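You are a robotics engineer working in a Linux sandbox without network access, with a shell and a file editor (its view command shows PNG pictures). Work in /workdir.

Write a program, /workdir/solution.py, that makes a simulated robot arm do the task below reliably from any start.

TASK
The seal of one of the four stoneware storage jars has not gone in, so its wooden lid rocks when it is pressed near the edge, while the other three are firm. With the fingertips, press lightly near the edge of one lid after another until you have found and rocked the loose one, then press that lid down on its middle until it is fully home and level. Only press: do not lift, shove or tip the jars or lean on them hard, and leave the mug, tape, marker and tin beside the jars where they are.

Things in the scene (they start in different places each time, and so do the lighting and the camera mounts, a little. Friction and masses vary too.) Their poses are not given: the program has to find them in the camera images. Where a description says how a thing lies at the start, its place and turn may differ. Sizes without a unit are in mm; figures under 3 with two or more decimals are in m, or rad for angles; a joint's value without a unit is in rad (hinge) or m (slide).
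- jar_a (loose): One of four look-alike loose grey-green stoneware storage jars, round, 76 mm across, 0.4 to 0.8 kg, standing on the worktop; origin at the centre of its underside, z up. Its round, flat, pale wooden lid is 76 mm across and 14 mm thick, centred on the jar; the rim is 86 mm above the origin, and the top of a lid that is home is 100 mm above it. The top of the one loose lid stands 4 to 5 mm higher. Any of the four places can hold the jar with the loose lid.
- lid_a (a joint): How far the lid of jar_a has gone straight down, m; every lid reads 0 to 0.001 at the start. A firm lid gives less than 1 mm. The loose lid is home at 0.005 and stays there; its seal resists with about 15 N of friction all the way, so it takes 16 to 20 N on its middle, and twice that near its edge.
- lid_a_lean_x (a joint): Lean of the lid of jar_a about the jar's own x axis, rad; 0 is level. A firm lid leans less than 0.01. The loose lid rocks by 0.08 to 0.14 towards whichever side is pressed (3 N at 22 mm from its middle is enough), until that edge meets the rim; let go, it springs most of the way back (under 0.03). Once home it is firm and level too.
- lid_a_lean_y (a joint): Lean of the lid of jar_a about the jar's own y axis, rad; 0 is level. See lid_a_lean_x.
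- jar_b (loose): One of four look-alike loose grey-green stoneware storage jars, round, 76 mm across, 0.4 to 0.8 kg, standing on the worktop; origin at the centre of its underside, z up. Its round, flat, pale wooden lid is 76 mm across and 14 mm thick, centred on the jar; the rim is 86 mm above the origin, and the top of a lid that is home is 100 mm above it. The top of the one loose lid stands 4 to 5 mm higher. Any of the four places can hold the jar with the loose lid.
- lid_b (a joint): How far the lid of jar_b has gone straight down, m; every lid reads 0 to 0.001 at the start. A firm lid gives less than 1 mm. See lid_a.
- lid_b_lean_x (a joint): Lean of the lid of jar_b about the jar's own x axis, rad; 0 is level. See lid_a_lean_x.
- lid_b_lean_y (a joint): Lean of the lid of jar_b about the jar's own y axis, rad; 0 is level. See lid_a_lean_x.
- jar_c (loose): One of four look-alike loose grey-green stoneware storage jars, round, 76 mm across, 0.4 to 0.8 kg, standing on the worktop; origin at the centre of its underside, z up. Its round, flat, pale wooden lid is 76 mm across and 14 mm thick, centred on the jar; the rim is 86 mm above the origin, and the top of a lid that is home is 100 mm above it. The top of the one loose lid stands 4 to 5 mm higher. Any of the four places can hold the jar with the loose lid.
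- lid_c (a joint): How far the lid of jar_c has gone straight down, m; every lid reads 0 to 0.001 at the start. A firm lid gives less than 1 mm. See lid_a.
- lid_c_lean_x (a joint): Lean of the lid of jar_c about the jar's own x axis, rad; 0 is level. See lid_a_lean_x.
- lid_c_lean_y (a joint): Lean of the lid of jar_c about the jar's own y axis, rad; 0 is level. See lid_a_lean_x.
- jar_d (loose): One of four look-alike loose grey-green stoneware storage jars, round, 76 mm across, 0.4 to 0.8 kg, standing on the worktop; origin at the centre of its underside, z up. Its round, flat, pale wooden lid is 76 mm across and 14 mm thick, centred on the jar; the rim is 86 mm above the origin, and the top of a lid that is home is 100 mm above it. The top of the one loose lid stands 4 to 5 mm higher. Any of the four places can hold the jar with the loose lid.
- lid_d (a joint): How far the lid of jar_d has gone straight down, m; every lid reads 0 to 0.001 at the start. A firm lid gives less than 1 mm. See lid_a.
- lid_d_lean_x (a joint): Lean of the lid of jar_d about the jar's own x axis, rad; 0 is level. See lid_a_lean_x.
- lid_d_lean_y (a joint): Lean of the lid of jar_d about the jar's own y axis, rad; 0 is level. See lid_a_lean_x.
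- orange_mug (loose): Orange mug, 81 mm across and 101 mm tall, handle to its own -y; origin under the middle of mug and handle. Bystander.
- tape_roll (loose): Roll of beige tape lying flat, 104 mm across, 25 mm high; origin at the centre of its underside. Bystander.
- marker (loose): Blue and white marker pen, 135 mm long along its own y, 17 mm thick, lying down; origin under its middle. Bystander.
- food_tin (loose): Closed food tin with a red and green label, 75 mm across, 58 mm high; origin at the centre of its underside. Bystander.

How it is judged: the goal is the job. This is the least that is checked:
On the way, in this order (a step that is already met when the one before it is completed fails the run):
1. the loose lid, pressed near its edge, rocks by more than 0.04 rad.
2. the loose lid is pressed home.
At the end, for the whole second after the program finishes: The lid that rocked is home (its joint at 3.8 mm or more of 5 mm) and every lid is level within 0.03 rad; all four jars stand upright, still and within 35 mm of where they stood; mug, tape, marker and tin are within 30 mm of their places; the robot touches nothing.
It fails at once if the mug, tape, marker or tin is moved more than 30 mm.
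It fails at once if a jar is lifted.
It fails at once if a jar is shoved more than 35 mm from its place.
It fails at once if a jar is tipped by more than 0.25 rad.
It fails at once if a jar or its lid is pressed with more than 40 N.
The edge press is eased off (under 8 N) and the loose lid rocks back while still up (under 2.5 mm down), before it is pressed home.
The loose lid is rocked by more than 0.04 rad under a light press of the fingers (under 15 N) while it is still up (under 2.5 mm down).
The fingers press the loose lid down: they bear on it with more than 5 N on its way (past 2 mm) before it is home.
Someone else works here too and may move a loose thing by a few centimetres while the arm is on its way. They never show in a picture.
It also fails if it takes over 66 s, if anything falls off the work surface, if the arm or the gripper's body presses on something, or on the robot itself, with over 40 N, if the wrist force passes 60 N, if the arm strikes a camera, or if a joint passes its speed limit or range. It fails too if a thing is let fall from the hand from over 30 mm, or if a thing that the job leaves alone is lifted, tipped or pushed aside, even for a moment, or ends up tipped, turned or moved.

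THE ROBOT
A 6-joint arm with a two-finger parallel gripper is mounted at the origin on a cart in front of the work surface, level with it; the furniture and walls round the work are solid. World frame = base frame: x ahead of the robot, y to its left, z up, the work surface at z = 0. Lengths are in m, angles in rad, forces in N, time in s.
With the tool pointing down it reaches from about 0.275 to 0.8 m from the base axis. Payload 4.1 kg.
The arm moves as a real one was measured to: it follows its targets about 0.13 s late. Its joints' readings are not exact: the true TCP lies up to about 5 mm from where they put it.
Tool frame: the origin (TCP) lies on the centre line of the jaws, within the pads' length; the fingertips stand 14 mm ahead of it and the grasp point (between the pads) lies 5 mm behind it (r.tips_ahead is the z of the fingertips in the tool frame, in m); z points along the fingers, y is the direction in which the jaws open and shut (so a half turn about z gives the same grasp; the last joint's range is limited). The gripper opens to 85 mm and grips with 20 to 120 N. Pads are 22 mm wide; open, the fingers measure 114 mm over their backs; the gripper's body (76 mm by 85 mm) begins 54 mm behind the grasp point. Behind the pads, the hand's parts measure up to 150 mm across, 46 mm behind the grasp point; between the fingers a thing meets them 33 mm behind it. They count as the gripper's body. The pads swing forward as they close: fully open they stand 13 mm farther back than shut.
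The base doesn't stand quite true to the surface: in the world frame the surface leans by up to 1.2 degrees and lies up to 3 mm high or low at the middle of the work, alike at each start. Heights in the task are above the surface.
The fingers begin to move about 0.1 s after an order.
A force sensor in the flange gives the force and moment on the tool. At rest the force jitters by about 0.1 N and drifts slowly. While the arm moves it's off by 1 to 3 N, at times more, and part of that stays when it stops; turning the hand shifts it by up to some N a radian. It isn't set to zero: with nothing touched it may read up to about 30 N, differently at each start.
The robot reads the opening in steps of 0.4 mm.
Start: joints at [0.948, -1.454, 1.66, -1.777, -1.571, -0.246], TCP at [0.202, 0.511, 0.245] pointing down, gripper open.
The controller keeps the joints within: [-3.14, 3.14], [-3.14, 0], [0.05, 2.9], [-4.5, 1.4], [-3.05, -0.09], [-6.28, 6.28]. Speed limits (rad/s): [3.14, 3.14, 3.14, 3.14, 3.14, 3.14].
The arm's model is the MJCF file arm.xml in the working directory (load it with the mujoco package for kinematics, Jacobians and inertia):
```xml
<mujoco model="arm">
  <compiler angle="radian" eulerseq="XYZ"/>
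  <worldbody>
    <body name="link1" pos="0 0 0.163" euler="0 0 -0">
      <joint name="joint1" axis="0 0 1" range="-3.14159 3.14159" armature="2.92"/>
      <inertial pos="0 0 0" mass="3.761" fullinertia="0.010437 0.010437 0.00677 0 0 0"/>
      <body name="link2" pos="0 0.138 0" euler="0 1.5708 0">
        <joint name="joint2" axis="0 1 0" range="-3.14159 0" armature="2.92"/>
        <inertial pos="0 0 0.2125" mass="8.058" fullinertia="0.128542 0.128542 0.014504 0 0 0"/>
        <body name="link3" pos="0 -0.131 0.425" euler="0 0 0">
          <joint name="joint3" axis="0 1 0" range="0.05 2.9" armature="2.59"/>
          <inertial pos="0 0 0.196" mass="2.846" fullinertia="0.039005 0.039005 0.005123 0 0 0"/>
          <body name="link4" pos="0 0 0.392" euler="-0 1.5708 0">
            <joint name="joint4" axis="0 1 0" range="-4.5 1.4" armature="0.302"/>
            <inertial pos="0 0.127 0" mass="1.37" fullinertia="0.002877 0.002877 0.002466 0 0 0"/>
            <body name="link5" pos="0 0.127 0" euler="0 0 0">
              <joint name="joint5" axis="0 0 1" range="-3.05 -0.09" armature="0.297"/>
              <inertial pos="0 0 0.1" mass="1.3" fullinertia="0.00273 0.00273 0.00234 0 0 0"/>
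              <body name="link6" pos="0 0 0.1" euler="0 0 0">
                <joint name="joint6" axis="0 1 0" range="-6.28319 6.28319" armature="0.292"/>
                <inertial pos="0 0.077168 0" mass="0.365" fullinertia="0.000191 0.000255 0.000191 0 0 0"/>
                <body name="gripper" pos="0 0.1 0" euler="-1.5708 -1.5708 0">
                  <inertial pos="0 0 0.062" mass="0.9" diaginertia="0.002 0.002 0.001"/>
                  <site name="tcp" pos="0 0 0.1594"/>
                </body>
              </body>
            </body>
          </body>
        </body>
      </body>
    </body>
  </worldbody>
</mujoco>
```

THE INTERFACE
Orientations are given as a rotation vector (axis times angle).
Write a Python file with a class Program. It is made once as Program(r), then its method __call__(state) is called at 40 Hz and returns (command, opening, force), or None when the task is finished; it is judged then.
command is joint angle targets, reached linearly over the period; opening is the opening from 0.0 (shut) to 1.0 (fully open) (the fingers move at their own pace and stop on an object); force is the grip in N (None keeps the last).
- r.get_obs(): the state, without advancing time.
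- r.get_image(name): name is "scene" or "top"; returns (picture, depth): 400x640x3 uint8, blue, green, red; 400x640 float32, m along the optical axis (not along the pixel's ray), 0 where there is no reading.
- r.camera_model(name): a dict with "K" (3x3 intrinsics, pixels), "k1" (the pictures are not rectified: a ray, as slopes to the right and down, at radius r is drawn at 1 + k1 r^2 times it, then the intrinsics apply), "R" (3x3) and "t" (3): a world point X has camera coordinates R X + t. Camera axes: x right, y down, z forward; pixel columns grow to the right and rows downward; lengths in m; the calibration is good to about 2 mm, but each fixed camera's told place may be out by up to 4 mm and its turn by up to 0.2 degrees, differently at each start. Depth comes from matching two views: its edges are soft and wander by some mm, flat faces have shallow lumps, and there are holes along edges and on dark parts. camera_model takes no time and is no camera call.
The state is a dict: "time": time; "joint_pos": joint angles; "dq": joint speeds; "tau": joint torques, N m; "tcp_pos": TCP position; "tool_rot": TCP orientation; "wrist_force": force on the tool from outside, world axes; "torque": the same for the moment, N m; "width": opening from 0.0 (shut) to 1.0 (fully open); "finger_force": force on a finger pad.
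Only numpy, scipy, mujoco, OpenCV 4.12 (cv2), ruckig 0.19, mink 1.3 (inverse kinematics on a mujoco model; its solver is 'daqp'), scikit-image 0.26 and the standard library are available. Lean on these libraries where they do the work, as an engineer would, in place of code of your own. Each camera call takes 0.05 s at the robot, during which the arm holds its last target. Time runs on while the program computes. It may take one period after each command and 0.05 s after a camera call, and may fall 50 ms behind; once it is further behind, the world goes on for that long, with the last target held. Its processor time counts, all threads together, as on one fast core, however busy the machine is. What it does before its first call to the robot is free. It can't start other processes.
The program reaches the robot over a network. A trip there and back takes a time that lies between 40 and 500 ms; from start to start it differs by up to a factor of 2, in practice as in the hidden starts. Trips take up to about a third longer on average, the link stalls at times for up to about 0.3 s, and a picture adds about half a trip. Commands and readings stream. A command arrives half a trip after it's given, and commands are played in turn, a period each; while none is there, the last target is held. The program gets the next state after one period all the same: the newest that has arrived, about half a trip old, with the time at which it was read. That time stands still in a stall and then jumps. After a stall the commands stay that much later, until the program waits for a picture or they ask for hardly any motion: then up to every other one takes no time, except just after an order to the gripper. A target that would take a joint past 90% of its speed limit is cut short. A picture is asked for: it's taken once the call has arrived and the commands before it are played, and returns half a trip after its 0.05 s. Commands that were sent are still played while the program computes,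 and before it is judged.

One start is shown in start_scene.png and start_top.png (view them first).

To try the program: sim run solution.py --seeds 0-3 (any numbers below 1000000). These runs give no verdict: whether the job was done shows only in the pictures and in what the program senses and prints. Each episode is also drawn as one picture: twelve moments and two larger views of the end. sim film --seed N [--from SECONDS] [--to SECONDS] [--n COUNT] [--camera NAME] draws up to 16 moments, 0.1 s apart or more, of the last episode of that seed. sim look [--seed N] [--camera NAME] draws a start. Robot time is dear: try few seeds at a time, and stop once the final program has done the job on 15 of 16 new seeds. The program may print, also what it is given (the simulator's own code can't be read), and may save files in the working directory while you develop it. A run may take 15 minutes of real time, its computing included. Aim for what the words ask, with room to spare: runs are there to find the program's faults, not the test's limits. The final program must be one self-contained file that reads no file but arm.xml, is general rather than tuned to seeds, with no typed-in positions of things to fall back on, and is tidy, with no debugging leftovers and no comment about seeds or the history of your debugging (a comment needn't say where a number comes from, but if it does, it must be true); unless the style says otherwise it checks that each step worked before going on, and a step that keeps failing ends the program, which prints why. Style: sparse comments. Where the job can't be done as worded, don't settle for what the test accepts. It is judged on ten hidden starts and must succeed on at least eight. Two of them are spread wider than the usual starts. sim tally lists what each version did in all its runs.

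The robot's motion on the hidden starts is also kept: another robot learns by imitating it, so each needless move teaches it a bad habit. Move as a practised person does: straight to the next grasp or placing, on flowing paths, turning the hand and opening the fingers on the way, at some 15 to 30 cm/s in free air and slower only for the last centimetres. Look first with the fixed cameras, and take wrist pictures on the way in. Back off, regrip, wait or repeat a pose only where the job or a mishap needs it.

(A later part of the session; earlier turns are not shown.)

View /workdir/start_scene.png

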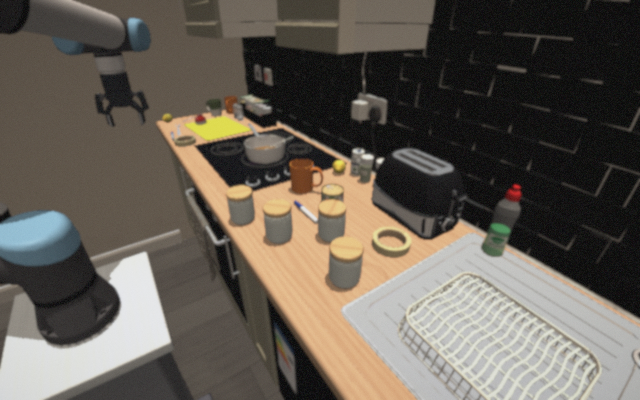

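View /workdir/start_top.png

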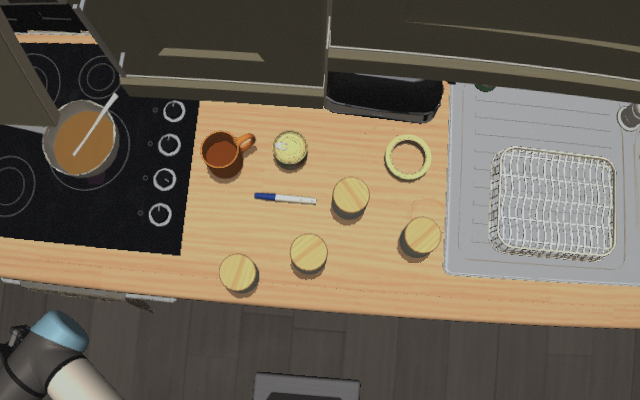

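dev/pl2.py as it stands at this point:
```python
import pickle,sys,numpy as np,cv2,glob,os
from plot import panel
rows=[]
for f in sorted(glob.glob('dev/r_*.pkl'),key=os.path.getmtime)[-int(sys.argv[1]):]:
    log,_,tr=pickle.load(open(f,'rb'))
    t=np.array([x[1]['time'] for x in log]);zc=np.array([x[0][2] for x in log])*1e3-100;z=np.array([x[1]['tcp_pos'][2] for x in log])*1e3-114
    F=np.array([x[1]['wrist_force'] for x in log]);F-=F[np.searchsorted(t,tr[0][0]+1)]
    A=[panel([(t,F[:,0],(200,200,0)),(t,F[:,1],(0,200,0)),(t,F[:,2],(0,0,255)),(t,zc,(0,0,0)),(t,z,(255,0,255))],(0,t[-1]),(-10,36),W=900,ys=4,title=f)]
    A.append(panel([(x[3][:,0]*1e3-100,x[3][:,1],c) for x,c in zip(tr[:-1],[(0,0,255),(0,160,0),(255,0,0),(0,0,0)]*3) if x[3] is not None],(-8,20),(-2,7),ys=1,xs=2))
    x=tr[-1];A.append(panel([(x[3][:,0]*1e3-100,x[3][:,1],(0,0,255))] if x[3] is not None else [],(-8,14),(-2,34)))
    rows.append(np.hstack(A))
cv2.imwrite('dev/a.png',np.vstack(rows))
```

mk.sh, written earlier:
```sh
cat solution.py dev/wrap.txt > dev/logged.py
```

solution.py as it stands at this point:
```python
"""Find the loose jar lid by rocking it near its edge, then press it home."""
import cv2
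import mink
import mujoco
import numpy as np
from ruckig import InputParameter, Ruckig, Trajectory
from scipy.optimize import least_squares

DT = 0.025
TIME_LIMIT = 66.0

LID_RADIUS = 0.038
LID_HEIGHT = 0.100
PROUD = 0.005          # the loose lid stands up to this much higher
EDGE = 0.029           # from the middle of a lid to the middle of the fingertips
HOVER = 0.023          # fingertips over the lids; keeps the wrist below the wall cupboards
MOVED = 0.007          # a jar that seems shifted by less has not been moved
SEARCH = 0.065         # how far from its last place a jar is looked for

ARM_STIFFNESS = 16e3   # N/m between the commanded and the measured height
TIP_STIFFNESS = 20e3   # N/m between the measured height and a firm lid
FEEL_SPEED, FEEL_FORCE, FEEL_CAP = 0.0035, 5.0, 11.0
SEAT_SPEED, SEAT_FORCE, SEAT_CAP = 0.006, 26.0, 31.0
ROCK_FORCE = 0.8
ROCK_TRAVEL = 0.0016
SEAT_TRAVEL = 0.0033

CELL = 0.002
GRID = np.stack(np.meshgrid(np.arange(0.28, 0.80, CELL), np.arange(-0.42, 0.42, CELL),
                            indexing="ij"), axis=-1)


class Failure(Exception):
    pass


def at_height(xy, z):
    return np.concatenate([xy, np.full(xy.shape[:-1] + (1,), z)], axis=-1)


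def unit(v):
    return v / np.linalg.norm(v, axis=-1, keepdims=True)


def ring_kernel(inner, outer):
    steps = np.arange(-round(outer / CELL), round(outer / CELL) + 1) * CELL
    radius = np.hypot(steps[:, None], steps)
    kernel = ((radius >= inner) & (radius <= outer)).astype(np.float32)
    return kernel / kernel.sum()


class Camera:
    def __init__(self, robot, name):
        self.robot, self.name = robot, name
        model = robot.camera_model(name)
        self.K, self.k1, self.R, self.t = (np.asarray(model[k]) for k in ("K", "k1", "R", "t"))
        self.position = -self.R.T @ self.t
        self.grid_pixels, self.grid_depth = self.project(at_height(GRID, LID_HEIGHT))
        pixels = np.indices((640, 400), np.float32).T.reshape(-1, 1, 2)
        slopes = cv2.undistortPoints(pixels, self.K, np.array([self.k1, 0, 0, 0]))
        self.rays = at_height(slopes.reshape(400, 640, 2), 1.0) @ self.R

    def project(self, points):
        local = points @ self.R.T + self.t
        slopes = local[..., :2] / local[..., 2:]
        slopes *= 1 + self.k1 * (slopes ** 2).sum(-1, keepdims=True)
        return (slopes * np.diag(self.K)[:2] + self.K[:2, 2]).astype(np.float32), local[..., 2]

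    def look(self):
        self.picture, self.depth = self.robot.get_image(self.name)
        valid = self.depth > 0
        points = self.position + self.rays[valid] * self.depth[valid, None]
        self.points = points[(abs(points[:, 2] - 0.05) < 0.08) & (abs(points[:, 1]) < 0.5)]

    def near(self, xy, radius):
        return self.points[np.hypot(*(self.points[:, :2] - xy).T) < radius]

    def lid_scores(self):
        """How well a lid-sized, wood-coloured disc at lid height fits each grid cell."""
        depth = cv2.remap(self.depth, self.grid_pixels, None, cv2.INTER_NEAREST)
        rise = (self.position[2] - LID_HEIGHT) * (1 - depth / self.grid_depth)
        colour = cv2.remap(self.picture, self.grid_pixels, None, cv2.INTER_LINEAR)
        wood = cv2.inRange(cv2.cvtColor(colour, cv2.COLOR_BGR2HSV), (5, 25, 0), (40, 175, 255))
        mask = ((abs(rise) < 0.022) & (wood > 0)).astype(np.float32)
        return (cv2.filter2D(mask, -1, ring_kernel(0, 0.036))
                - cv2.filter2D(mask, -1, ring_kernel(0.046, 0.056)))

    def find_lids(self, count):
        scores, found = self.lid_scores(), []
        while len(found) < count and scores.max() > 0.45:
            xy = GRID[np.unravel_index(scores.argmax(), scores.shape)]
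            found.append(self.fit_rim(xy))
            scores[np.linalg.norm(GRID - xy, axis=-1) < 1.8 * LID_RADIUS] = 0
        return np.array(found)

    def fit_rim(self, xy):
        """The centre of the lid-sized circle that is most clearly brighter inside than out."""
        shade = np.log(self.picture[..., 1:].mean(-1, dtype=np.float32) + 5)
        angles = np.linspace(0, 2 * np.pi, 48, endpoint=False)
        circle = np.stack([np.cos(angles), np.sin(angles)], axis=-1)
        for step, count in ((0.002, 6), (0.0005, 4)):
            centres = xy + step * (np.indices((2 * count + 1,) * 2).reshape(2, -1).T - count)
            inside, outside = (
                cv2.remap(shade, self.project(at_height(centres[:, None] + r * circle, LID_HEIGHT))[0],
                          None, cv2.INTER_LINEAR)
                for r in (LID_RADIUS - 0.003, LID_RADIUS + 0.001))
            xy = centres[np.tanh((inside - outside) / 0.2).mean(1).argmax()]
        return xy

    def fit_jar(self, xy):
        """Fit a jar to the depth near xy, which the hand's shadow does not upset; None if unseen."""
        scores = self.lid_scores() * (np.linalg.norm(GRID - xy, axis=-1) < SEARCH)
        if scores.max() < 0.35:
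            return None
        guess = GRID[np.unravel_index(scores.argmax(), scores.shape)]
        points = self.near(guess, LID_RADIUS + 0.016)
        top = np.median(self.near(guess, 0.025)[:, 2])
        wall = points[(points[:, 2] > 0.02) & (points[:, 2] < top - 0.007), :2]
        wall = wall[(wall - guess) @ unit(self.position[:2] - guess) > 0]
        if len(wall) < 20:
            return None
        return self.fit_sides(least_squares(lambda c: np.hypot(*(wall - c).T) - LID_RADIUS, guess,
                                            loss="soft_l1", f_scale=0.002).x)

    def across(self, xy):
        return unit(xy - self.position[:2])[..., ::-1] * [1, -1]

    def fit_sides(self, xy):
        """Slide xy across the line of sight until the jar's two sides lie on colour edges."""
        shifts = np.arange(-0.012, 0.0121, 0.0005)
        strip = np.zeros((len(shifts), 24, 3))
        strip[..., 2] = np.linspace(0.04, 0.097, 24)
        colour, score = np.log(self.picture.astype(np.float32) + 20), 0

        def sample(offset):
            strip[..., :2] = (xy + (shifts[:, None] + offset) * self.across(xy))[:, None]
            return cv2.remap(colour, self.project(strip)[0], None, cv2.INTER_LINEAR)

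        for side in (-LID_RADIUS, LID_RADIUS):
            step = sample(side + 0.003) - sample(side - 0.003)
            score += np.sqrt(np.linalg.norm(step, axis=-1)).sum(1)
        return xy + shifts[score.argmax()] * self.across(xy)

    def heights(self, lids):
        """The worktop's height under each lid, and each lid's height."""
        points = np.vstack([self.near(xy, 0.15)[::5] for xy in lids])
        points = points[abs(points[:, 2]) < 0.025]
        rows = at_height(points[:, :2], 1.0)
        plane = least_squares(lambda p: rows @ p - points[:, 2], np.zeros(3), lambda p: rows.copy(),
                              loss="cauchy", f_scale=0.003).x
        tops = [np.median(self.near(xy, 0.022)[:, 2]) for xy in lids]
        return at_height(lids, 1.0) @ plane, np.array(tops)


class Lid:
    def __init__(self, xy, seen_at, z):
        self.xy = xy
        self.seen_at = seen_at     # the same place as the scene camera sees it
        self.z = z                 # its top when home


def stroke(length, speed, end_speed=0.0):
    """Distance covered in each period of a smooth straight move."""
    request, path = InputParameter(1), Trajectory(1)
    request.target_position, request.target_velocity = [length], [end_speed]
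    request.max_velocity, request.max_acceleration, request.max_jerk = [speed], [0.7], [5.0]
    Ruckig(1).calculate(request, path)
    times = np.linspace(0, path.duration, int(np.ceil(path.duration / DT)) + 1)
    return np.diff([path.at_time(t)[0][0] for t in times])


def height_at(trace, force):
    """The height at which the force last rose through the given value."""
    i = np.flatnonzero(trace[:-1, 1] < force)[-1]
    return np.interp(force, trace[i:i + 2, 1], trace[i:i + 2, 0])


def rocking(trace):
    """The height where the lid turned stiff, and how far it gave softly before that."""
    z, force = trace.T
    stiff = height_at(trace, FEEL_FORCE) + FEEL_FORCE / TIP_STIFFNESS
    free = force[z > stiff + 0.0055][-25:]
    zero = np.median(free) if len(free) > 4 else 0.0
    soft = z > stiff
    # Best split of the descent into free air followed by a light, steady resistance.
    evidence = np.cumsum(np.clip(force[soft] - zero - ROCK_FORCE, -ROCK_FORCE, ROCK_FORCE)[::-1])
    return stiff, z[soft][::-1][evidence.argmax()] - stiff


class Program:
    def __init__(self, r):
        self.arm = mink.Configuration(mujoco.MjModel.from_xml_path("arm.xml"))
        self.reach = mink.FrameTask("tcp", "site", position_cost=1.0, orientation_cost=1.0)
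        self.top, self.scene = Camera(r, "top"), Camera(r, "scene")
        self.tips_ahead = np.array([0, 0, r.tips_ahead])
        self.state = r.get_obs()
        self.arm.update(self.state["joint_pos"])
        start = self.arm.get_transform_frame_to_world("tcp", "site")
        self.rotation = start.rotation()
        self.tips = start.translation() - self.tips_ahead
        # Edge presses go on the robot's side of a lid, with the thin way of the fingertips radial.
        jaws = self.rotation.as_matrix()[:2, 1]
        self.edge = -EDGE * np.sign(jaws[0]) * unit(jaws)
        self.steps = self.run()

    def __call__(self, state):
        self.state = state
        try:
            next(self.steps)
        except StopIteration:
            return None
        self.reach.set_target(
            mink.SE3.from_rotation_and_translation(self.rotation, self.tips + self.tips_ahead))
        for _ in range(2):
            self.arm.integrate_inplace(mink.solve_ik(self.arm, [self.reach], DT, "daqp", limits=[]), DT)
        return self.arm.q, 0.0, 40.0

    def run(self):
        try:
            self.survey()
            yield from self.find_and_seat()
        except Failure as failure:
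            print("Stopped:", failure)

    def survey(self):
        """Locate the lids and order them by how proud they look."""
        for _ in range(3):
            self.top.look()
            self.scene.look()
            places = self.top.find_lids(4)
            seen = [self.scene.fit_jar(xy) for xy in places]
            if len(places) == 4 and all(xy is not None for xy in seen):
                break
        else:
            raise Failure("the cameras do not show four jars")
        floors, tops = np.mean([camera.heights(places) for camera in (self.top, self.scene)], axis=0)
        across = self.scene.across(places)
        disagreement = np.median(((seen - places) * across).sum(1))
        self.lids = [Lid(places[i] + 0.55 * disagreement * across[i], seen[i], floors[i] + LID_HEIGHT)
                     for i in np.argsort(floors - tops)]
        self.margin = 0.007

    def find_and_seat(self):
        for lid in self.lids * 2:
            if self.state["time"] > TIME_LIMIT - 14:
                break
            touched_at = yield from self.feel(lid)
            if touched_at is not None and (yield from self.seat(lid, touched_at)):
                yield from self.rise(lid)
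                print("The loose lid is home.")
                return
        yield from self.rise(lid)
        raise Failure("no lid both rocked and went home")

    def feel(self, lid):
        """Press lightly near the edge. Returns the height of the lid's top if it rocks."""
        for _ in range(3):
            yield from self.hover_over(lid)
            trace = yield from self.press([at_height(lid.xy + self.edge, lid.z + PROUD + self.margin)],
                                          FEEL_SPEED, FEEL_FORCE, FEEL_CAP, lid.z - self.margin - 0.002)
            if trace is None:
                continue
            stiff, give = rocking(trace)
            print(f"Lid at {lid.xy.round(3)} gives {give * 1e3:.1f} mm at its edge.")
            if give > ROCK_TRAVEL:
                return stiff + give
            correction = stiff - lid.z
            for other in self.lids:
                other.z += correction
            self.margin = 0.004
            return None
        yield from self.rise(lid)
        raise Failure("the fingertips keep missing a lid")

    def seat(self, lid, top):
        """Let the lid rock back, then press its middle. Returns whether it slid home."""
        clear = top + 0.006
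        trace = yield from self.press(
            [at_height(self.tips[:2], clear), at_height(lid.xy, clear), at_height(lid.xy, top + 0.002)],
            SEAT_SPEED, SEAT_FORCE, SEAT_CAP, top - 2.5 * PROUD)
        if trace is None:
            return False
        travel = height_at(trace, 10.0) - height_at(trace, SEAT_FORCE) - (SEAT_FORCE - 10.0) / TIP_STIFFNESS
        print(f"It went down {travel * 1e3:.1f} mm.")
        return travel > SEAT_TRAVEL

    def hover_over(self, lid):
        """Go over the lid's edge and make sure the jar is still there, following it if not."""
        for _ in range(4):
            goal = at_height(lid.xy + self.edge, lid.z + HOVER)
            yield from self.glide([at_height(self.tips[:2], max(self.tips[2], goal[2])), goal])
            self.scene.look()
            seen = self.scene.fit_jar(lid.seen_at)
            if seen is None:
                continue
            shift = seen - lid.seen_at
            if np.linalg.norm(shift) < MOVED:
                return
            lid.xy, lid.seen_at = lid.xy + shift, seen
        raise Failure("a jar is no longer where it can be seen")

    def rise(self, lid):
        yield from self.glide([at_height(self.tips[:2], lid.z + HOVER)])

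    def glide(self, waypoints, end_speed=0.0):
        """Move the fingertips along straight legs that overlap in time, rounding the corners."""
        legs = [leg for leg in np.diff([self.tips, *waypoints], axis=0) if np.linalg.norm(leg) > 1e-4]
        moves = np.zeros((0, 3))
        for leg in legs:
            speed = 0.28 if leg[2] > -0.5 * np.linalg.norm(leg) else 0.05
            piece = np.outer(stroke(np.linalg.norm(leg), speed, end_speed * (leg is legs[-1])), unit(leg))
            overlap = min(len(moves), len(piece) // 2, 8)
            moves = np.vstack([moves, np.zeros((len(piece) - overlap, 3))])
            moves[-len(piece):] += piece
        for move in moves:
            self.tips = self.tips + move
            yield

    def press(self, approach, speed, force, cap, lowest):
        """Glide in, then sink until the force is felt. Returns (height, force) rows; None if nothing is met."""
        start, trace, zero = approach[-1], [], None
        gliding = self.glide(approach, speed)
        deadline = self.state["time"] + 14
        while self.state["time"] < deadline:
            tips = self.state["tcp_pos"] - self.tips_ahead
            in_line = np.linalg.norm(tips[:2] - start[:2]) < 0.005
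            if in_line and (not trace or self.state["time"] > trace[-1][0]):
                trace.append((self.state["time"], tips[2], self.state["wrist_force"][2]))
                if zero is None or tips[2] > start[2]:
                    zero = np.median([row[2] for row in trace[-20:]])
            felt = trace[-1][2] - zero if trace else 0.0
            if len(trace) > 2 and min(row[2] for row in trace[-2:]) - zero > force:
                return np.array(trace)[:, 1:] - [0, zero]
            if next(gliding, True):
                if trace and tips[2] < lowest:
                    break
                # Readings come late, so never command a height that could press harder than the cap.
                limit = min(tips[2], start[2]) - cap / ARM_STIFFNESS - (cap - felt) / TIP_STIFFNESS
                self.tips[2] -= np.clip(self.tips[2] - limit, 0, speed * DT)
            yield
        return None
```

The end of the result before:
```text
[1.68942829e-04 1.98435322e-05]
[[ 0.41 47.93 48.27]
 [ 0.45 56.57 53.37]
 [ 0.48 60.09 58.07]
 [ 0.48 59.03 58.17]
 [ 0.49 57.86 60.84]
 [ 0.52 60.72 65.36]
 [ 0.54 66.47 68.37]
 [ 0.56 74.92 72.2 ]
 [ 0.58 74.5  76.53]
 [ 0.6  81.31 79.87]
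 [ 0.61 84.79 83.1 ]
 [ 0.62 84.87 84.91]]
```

```bash
cd /workdir; python3 - <<'E'
s=open('solution.py').read()
def rep(a,b):
    global s
    assert s.count(a)==1,a
    s=s.replace(a,b)
rep('''ARM_STIFFNESS = 16e3   # N/m between the commanded and the measured height
TIP_STIFFNESS = 20e3   # N/m between the measured height and a firm lid
FEEL_SPEED, FEEL_FORCE, FEEL_CAP = 0.0035, 5.0, 11.0
SEAT_SPEED, SEAT_FORCE, SEAT_CAP = 0.006, 26.0, 31.0
ROCK_FORCE = 0.8
ROCK_TRAVEL = 0.0016
SEAT_TRAVEL = 0.0033
''','''TIP_STIFFNESS = 35e3   # N/m, fingertips on a lid that is home
FEEL_SPEED, FEEL_FORCE, FEEL_CAP = 0.0035, 5.0, 12.0
SEAT_SPEED, SEAT_FORCE, SEAT_CAP = 0.006, 24.0, 28.0
ROCK_FORCE = 0.8       # the loose lid resists with more than this while it rocks
ROCK_TRAVEL = 0.0017   # over 0.04 rad wherever the lid is pressed
SLIDE_FORCE = 10.0     # below the friction of the seal
SEAT_TRAVEL = 0.0035
''')
rep("SEARCH = 0.065 ","SEARCH = 0.070 ")
rep('''        if len(wall) < 20:
            return None
        return self.fit_sides(least_squares(lambda c: np.hypot(*(wall - c).T) - LID_RADIUS, guess,
                                            loss="soft_l1", f_scale=0.002).x)
''','''        if len(wall) >= 20:
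            guess = least_squares(lambda c: np.hypot(*(wall - c).T) - LID_RADIUS, guess,
                                  loss="soft_l1", f_scale=0.002).x
        return self.fit_sides(guess) if np.linalg.norm(guess - xy) < SEARCH else None
''')
rep('''def height_at(''','''def arm_give(tips):
    """How far the arm yields to a vertical push, m/N; fitted to presses at several reaches."""
    return 20e-6 + 170e-6 * (tips[0] ** 2 + tips[1] ** 2)


def height_at(''')
rep('''        self.lids = [Lid(places[i] + 0.55 * disagreement * across[i], seen[i], floors[i] + LID_HEIGHT)
                     for i in np.argsort(floors - tops)]
        self.margin = 0.007
''','''        # The cameras judge the worktop's lean well, but its height no better than the nominal zero.
        levels = floors - floors.mean() / 2 + LID_HEIGHT
        self.lids = [Lid(places[i] + disagreement / 2 * across[i], seen[i], levels[i])
                     for i in np.argsort(floors - tops)]
        self.margin = 0.006
''')
rep("lid.z - self.margin - 0.002)","lid.z - 0.009)")
rep("            self.margin = 0.004\n","            self.margin = 0.003\n")
a=s.index("    def seat(");b=s.index("    def rise(")
s=s[:a]+'''    def seat(self, lid, top):
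        """Let the lid rock back, then press its middle. Returns whether it slid home."""
        clear, travel = top + 0.006, 0.0
        for needed in (SEAT_TRAVEL, SEAT_TRAVEL / 2):
            height = max(self.tips[2], clear)
            trace = yield from self.press(
                [at_height(self.tips[:2], height), at_height(lid.xy, height), at_height(lid.xy, top + 0.002)],
                SEAT_SPEED, SEAT_FORCE, SEAT_CAP, top - 2.5 * PROUD)
            if trace is not None:
                travel += (height_at(trace, SLIDE_FORCE) - height_at(trace, SEAT_FORCE)
                           - (SEAT_FORCE - SLIDE_FORCE) / TIP_STIFFNESS)
                print(f"It has gone down {travel * 1e3:.1f} mm.")
                if travel > needed:
                    return True
            if needed == SEAT_TRAVEL:
                yield from self.hover_over(lid)
        return False

    def hover_over(self, lid):
        """Go over the lid's edge and make sure the jar is still there, following it if not."""
        hidden = False
        for _ in range(5):
            goal = at_height(lid.xy + self.edge * (4 if hidden else 1), lid.z + HOVER)
            yield from self.glide([at_height(self.tips[:2], max(self.tips[2], goal[2])), goal])
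            self.scene.look()
            seen = self.scene.fit_jar(lid.seen_at)
            if seen is not None:
                if np.linalg.norm(seen - lid.seen_at) > MOVED:
                    print("The jar has been moved.")
                    lid.xy, lid.seen_at = lid.xy + seen - lid.seen_at, seen
                elif not hidden:
                    return
            hidden = seen is None
        raise Failure("a jar can no longer be seen")

'''+s[b:]
rep("cap / ARM_STIFFNESS","cap * arm_give(tips)")
open('solution.py','w').write(s)
E
sh dev/mk.sh; sim run dev/logged.py --seeds 4-9; python3 dev/pl2.py 6
```

View /workdir/dev/a.png

```text
seed 4: ran (12.73 s, 0.17 s of it while the program computed)
  peaks (forces smoothed over 0.04 s; joint_speed as a share of its limit): {'wrist_N': 27.8, 'joint_speed': 0.23}
  printed:
    0.6367 [([0.522, -0.147], 0.0953), ([0.567, 0.074], 0.0985), ([0.431, -0.198], 0.0934), ([0.567, 0.178], 0.0998)]
      press 3.7-7.7 [ 0.4955 -0.1363  0.1063] [0.0971 5.4831]
    Lid at [ 0.522 -0.147] gives 4.0 mm at its edge.
      press 7.7-10.6 [ 0.5224 -0.147   0.1033] [ 0.0971 24.8193]
    It has gone down 4.7 mm.
    The loose lid is home.
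seed 5: ran (12.57 s, 0.14 s of it while the program computed)
  peaks (forces smoothed over 0.04 s; joint_speed as a share of its limit): {'wrist_N': 28.77, 'joint_speed': 0.2}
  printed:
    0.6086 [([0.549, -0.031], 0.098), ([0.455, -0.122], 0.0953), ([0.551, 0.167], 0.1005), ([0.42, 0.022], 0.0964)]
      press 3.5-7.4 [ 0.5219 -0.0199  0.109 ] [0.0991 5.9099]
    Lid at [ 0.549 -0.031] gives 3.6 mm at its edge.
      press 7.4-10.4 [ 0.5488 -0.0306  0.1049] [ 0.0985 24.3989]
    It has gone down 4.4 mm.
    The loose lid is home.
seed 6: ran (13.83 s, 0.11 s of it while the program computed)
  peaks (forces smoothed over 0.04 s; joint_speed as a share of its limit): {'wrist_N': 27.62, 'joint_speed': 0.19}
  printed:
    0.5554 [([0.632, -0.031], 0.1017), ([0.543, -0.184], 0.0991), ([0.468, 0.218], 0.1007), ([0.453, -0.014], 0.0988)]
      press 3.6-8.4 [ 0.6054 -0.0206  0.1127] [0.1009 5.8237]
    Lid at [ 0.632 -0.031] gives 3.2 mm at its edge.
      press 8.4-11.5 [ 0.6323 -0.0312  0.1064] [ 0.0999 24.1083]
    It has gone down 4.3 mm.
    The loose lid is home.
seed 7: ran (11.65 s, 0.16 s of it while the program computed)
  peaks (forces smoothed over 0.04 s; joint_speed as a share of its limit): {'wrist_N': 27.84, 'joint_speed': 0.19}
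  printed:
    0.5642 [([0.462, 0.168], 0.0985), ([0.517, -0.198], 0.0955), ([0.543, -0.007], 0.0982), ([0.591, 0.167], 0.1013)]
      press 2.6-6.5 [0.4351 0.1791 0.1095] [0.1004 5.7235]
    Lid at [0.462 0.168] gives 3.3 mm at its edge.
      press 6.5-9.5 [0.4621 0.1685 0.1059] [ 0.0991 25.1044]
    It has gone down 4.4 mm.
    The loose lid is home.
seed 8: ran (12.65 s, 0.12 s of it while the program computed)
  peaks (forces smoothed over 0.04 s; joint_speed as a share of its limit): {'wrist_N': 27.83, 'joint_speed': 0.21}
  printed:
    0.6387 [([0.462, 0.093], 0.0981), ([0.423, -0.072], 0.0956), ([0.439, 0.225], 0.099), ([0.451, -0.226], 0.0947)]
      press 2.8-7.2 [0.4352 0.1038 0.1091] [0.0994 6.4335]
    Lid at [0.462 0.093] gives 3.3 mm at its edge.
      press 7.2-10.3 [0.4622 0.0931 0.105 ] [ 0.0983 25.0771]
    It has gone down 4.4 mm.
    The loose lid is home.
seed 9: ran (13.42 s, 0.09 s of it while the program computed)
  peaks (forces smoothed over 0.04 s; joint_speed as a share of its limit): {'wrist_N': 27.46, 'joint_speed': 0.17}
  printed:
    0.5580 [([0.61, 0.19], 0.104), ([0.481, -0.125], 0.0974), ([0.547, -0.008], 0.1002), ([0.506, 0.132], 0.1013)]
      press 3.0-7.7 [0.5832 0.2004 0.115 ] [0.1033 5.778 ]
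    Lid at [0.61 0.19] gives 3.2 mm at its edge.
      press 7.7-11.1 [0.6101 0.1898 0.1087] [ 0.1017 25.889 ]
    It has gone down 4.7 mm.
    The loose lid is home.
seed 4 drawn, picture: /workdir/pics/film_16_4.png
seed 5 drawn, picture: /workdir/pics/film_16_5.png
seed 6 drawn, picture: /workdir/pics/film_16_6.png
seed 7 drawn, picture: /workdir/pics/film_16_7.png
seed 8 drawn, picture: /workdir/pics/film_16_8.png
seed 9 drawn, picture: /workdir/pics/film_16_9.png
6 run
```

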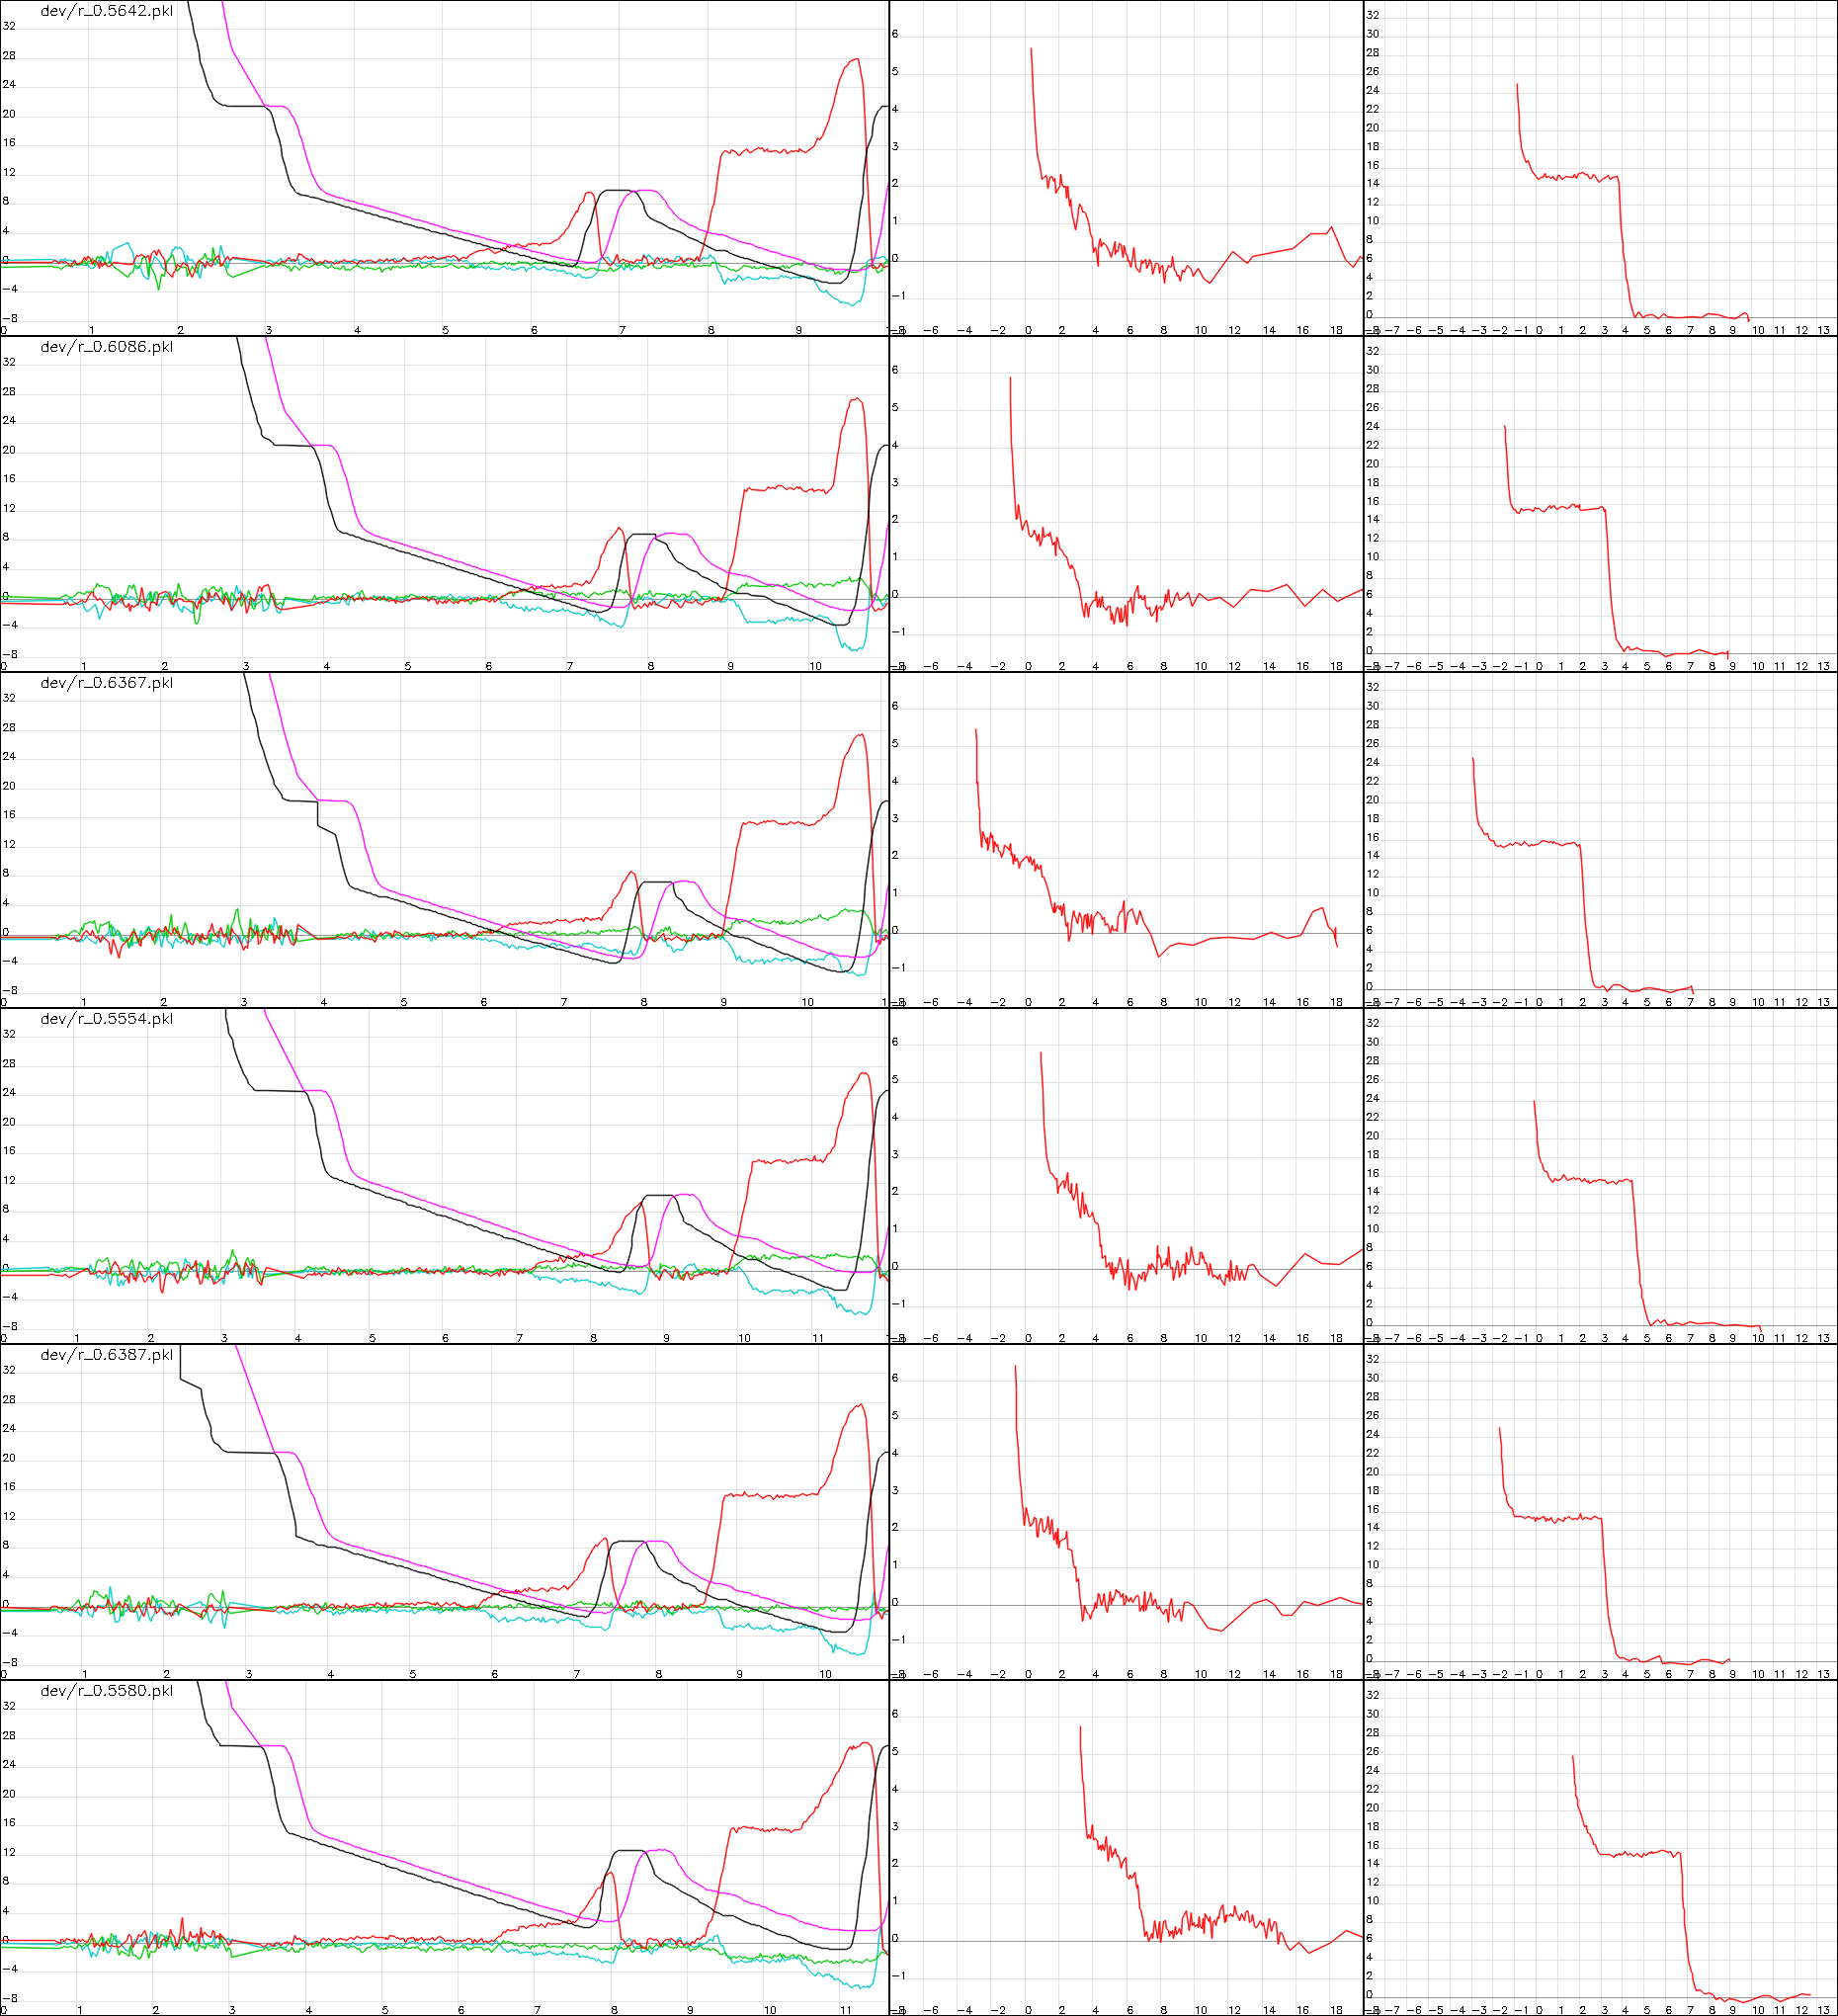

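```bash
cd /workdir; cat > dev/t3.py <<'E'
import sys,pickle,glob;sys.path.insert(0,'.')
from solution import *
np.set_printoptions(precision=1,suppress=True,linewidth=190)
class R:
    def __init__(s,m):s.m=m
    def camera_model(s,n):return s.m[n]
    def get_image(s,n):return s.im
for f in sorted(glob.glob('dev/r_*.pkl')):
    log,pics,tr=pickle.load(open(f,'rb'));r=R({p[0]:p[1] for p in pics});T,S=Camera(r,'top'),Camera(r,'scene')
    r.im=pics[0][2:4];T.look();r.im=pics[1][2:4];S.look()
    g=S.picture.mean(-1);zs=np.arange(.42,.50,.0005);out=[]
    for x in (.70,.8):
        uv=S.project(np.stack([zs*0+x,zs*0-.003,zs],-1))[0];v=cv2.remap(g.astype(np.float32),uv[None],None,1)[0];out.append(zs[np.argmax(v>(v[:10].mean()+v[-10:].mean())/2)])
    sc=T.lid_scores();pk=[]
    for _ in range(5):
        xy=GRID[np.unravel_index(sc.argmax(),sc.shape)];pk.append(sc.max());sc[np.linalg.norm(GRID-xy,axis=-1)<.068]=0
    L=T.find_lids(4);J=[S.fit_jar(x) for x in L];s0=S.lid_scores();sm=[(s0*(np.linalg.norm(GRID-x,axis=-1)<.03)).max() for x in L]
    fl,tp=np.mean([c.heights(L) for c in(T,S)],0);i=np.argmax(tp-fl)
    r.im=pics[2][2:4];S.look();h=(S.lid_scores()*(np.linalg.norm(GRID-L[i],axis=-1)<.03)).max();d=(S.fit_jar(J[i])-J[i])*1e3
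    r.im=pics[-1][2:4];S.look();e=[None if (q:=S.fit_jar(j)) is None else round(np.linalg.norm(q-j)*1e3) for j in J]
    print(f[6:12],'cab',np.array(out)*1e3,'top',np.array(pk)*100,'scene',np.array(sm)*100,'hov %.2f'%h,d,'proud',np.sort(tp-fl)*1e3-100,'end',e)
E
python3 dev/t3.py
```

View /workdir/pics/film_16_9.png

```text
0.5554 cab [465. 466.] top [93.9 92.3 90.1 88.8 16. ] scene [82.6 96.  75.9 99.2] hov 0.76 [-0.3  0.4] proud [-1.1 -0.9  0.5  2.2] end [1, 1, 1, 1]
0.5580 cab [465.  466.5] top [98.4 94.8 90.1 85.9  4.9] scene [85.5 76.1 69.1 89.6] hov 0.74 [0.6 1.5] proud [-2.6 -2.4 -1.4  2.8] end [0, 1, 9, 0]
0.5642 cab [460.5 462. ] top [97.2 94.7 93.3 92.6  4.8] scene [88.4 90.8 77.3 97.2] hov 0.82 [0.6 0.6] proud [-1.9 -1.  -0.2  4.4] end [2, 0, 3, 0]
0.5727 cab [461. 463.] top [88.6 82.3 80.2 79.2  5.9] scene [79.9 80.  77.1 97.6] hov 0.80 [0.2 0.3] proud [-3.4 -0.7  0.9  3. ] end [2, 1, 3, 1]
0.5912 cab [461.  462.5] top [96.5 96.5 92.4 81.3  8.3] scene [88.9 83.8 94.4 89. ] hov 0.85 [ 0.1 -0.4] proud [-0.5 -0.4  0.6  5.6] end [3, 1, 0, 2]
0.5997 cab [462. 463.] top [91.7 88.9 84.9 81.   5.9] scene [81.4 91.1 97.4 88.6] hov 0.81 [0.4 0.2] proud [-0.9 -0.4  0.3  5.9] end [44, 1, 1, 3]
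0.6086 cab [461.5 463. ] top [91.2 80.7 79.7 78.9  2. ] scene [81.9 76.6 94.9 96.2] hov 0.77 [ 0.  -0.2] proud [-0.5  0.4  1.4  5. ] end [2, 37, 1, 1]
0.6131 cab [465. 466.] top [93.8 86.9 86.6 85.   9.8] scene [74.9 95.  82.7 65.8] hov 0.75 [-0.  0.] proud [-1.  -0.7  0.1  3.3] end [2, 1, 0, 1]
0.6367 cab [463.5 464. ] top [97.2 93.6 84.1 83.2  3.4] scene [72.9 95.5 80.5 97.8] hov 0.91 [ 0.7 -1. ] proud [-1.   1.1  2.8  4.7] end [2, 3, 68, 0]
0.6387 cab [463. 465.] top [96.3 94.  90.6 88.3  0.9] scene [82.4 96.3 87.  96.9] hov 0.76 [-0.3  0.1] proud [-0.8 -0.3  0.8  4.3] end [2, 2, 0, 0]
```

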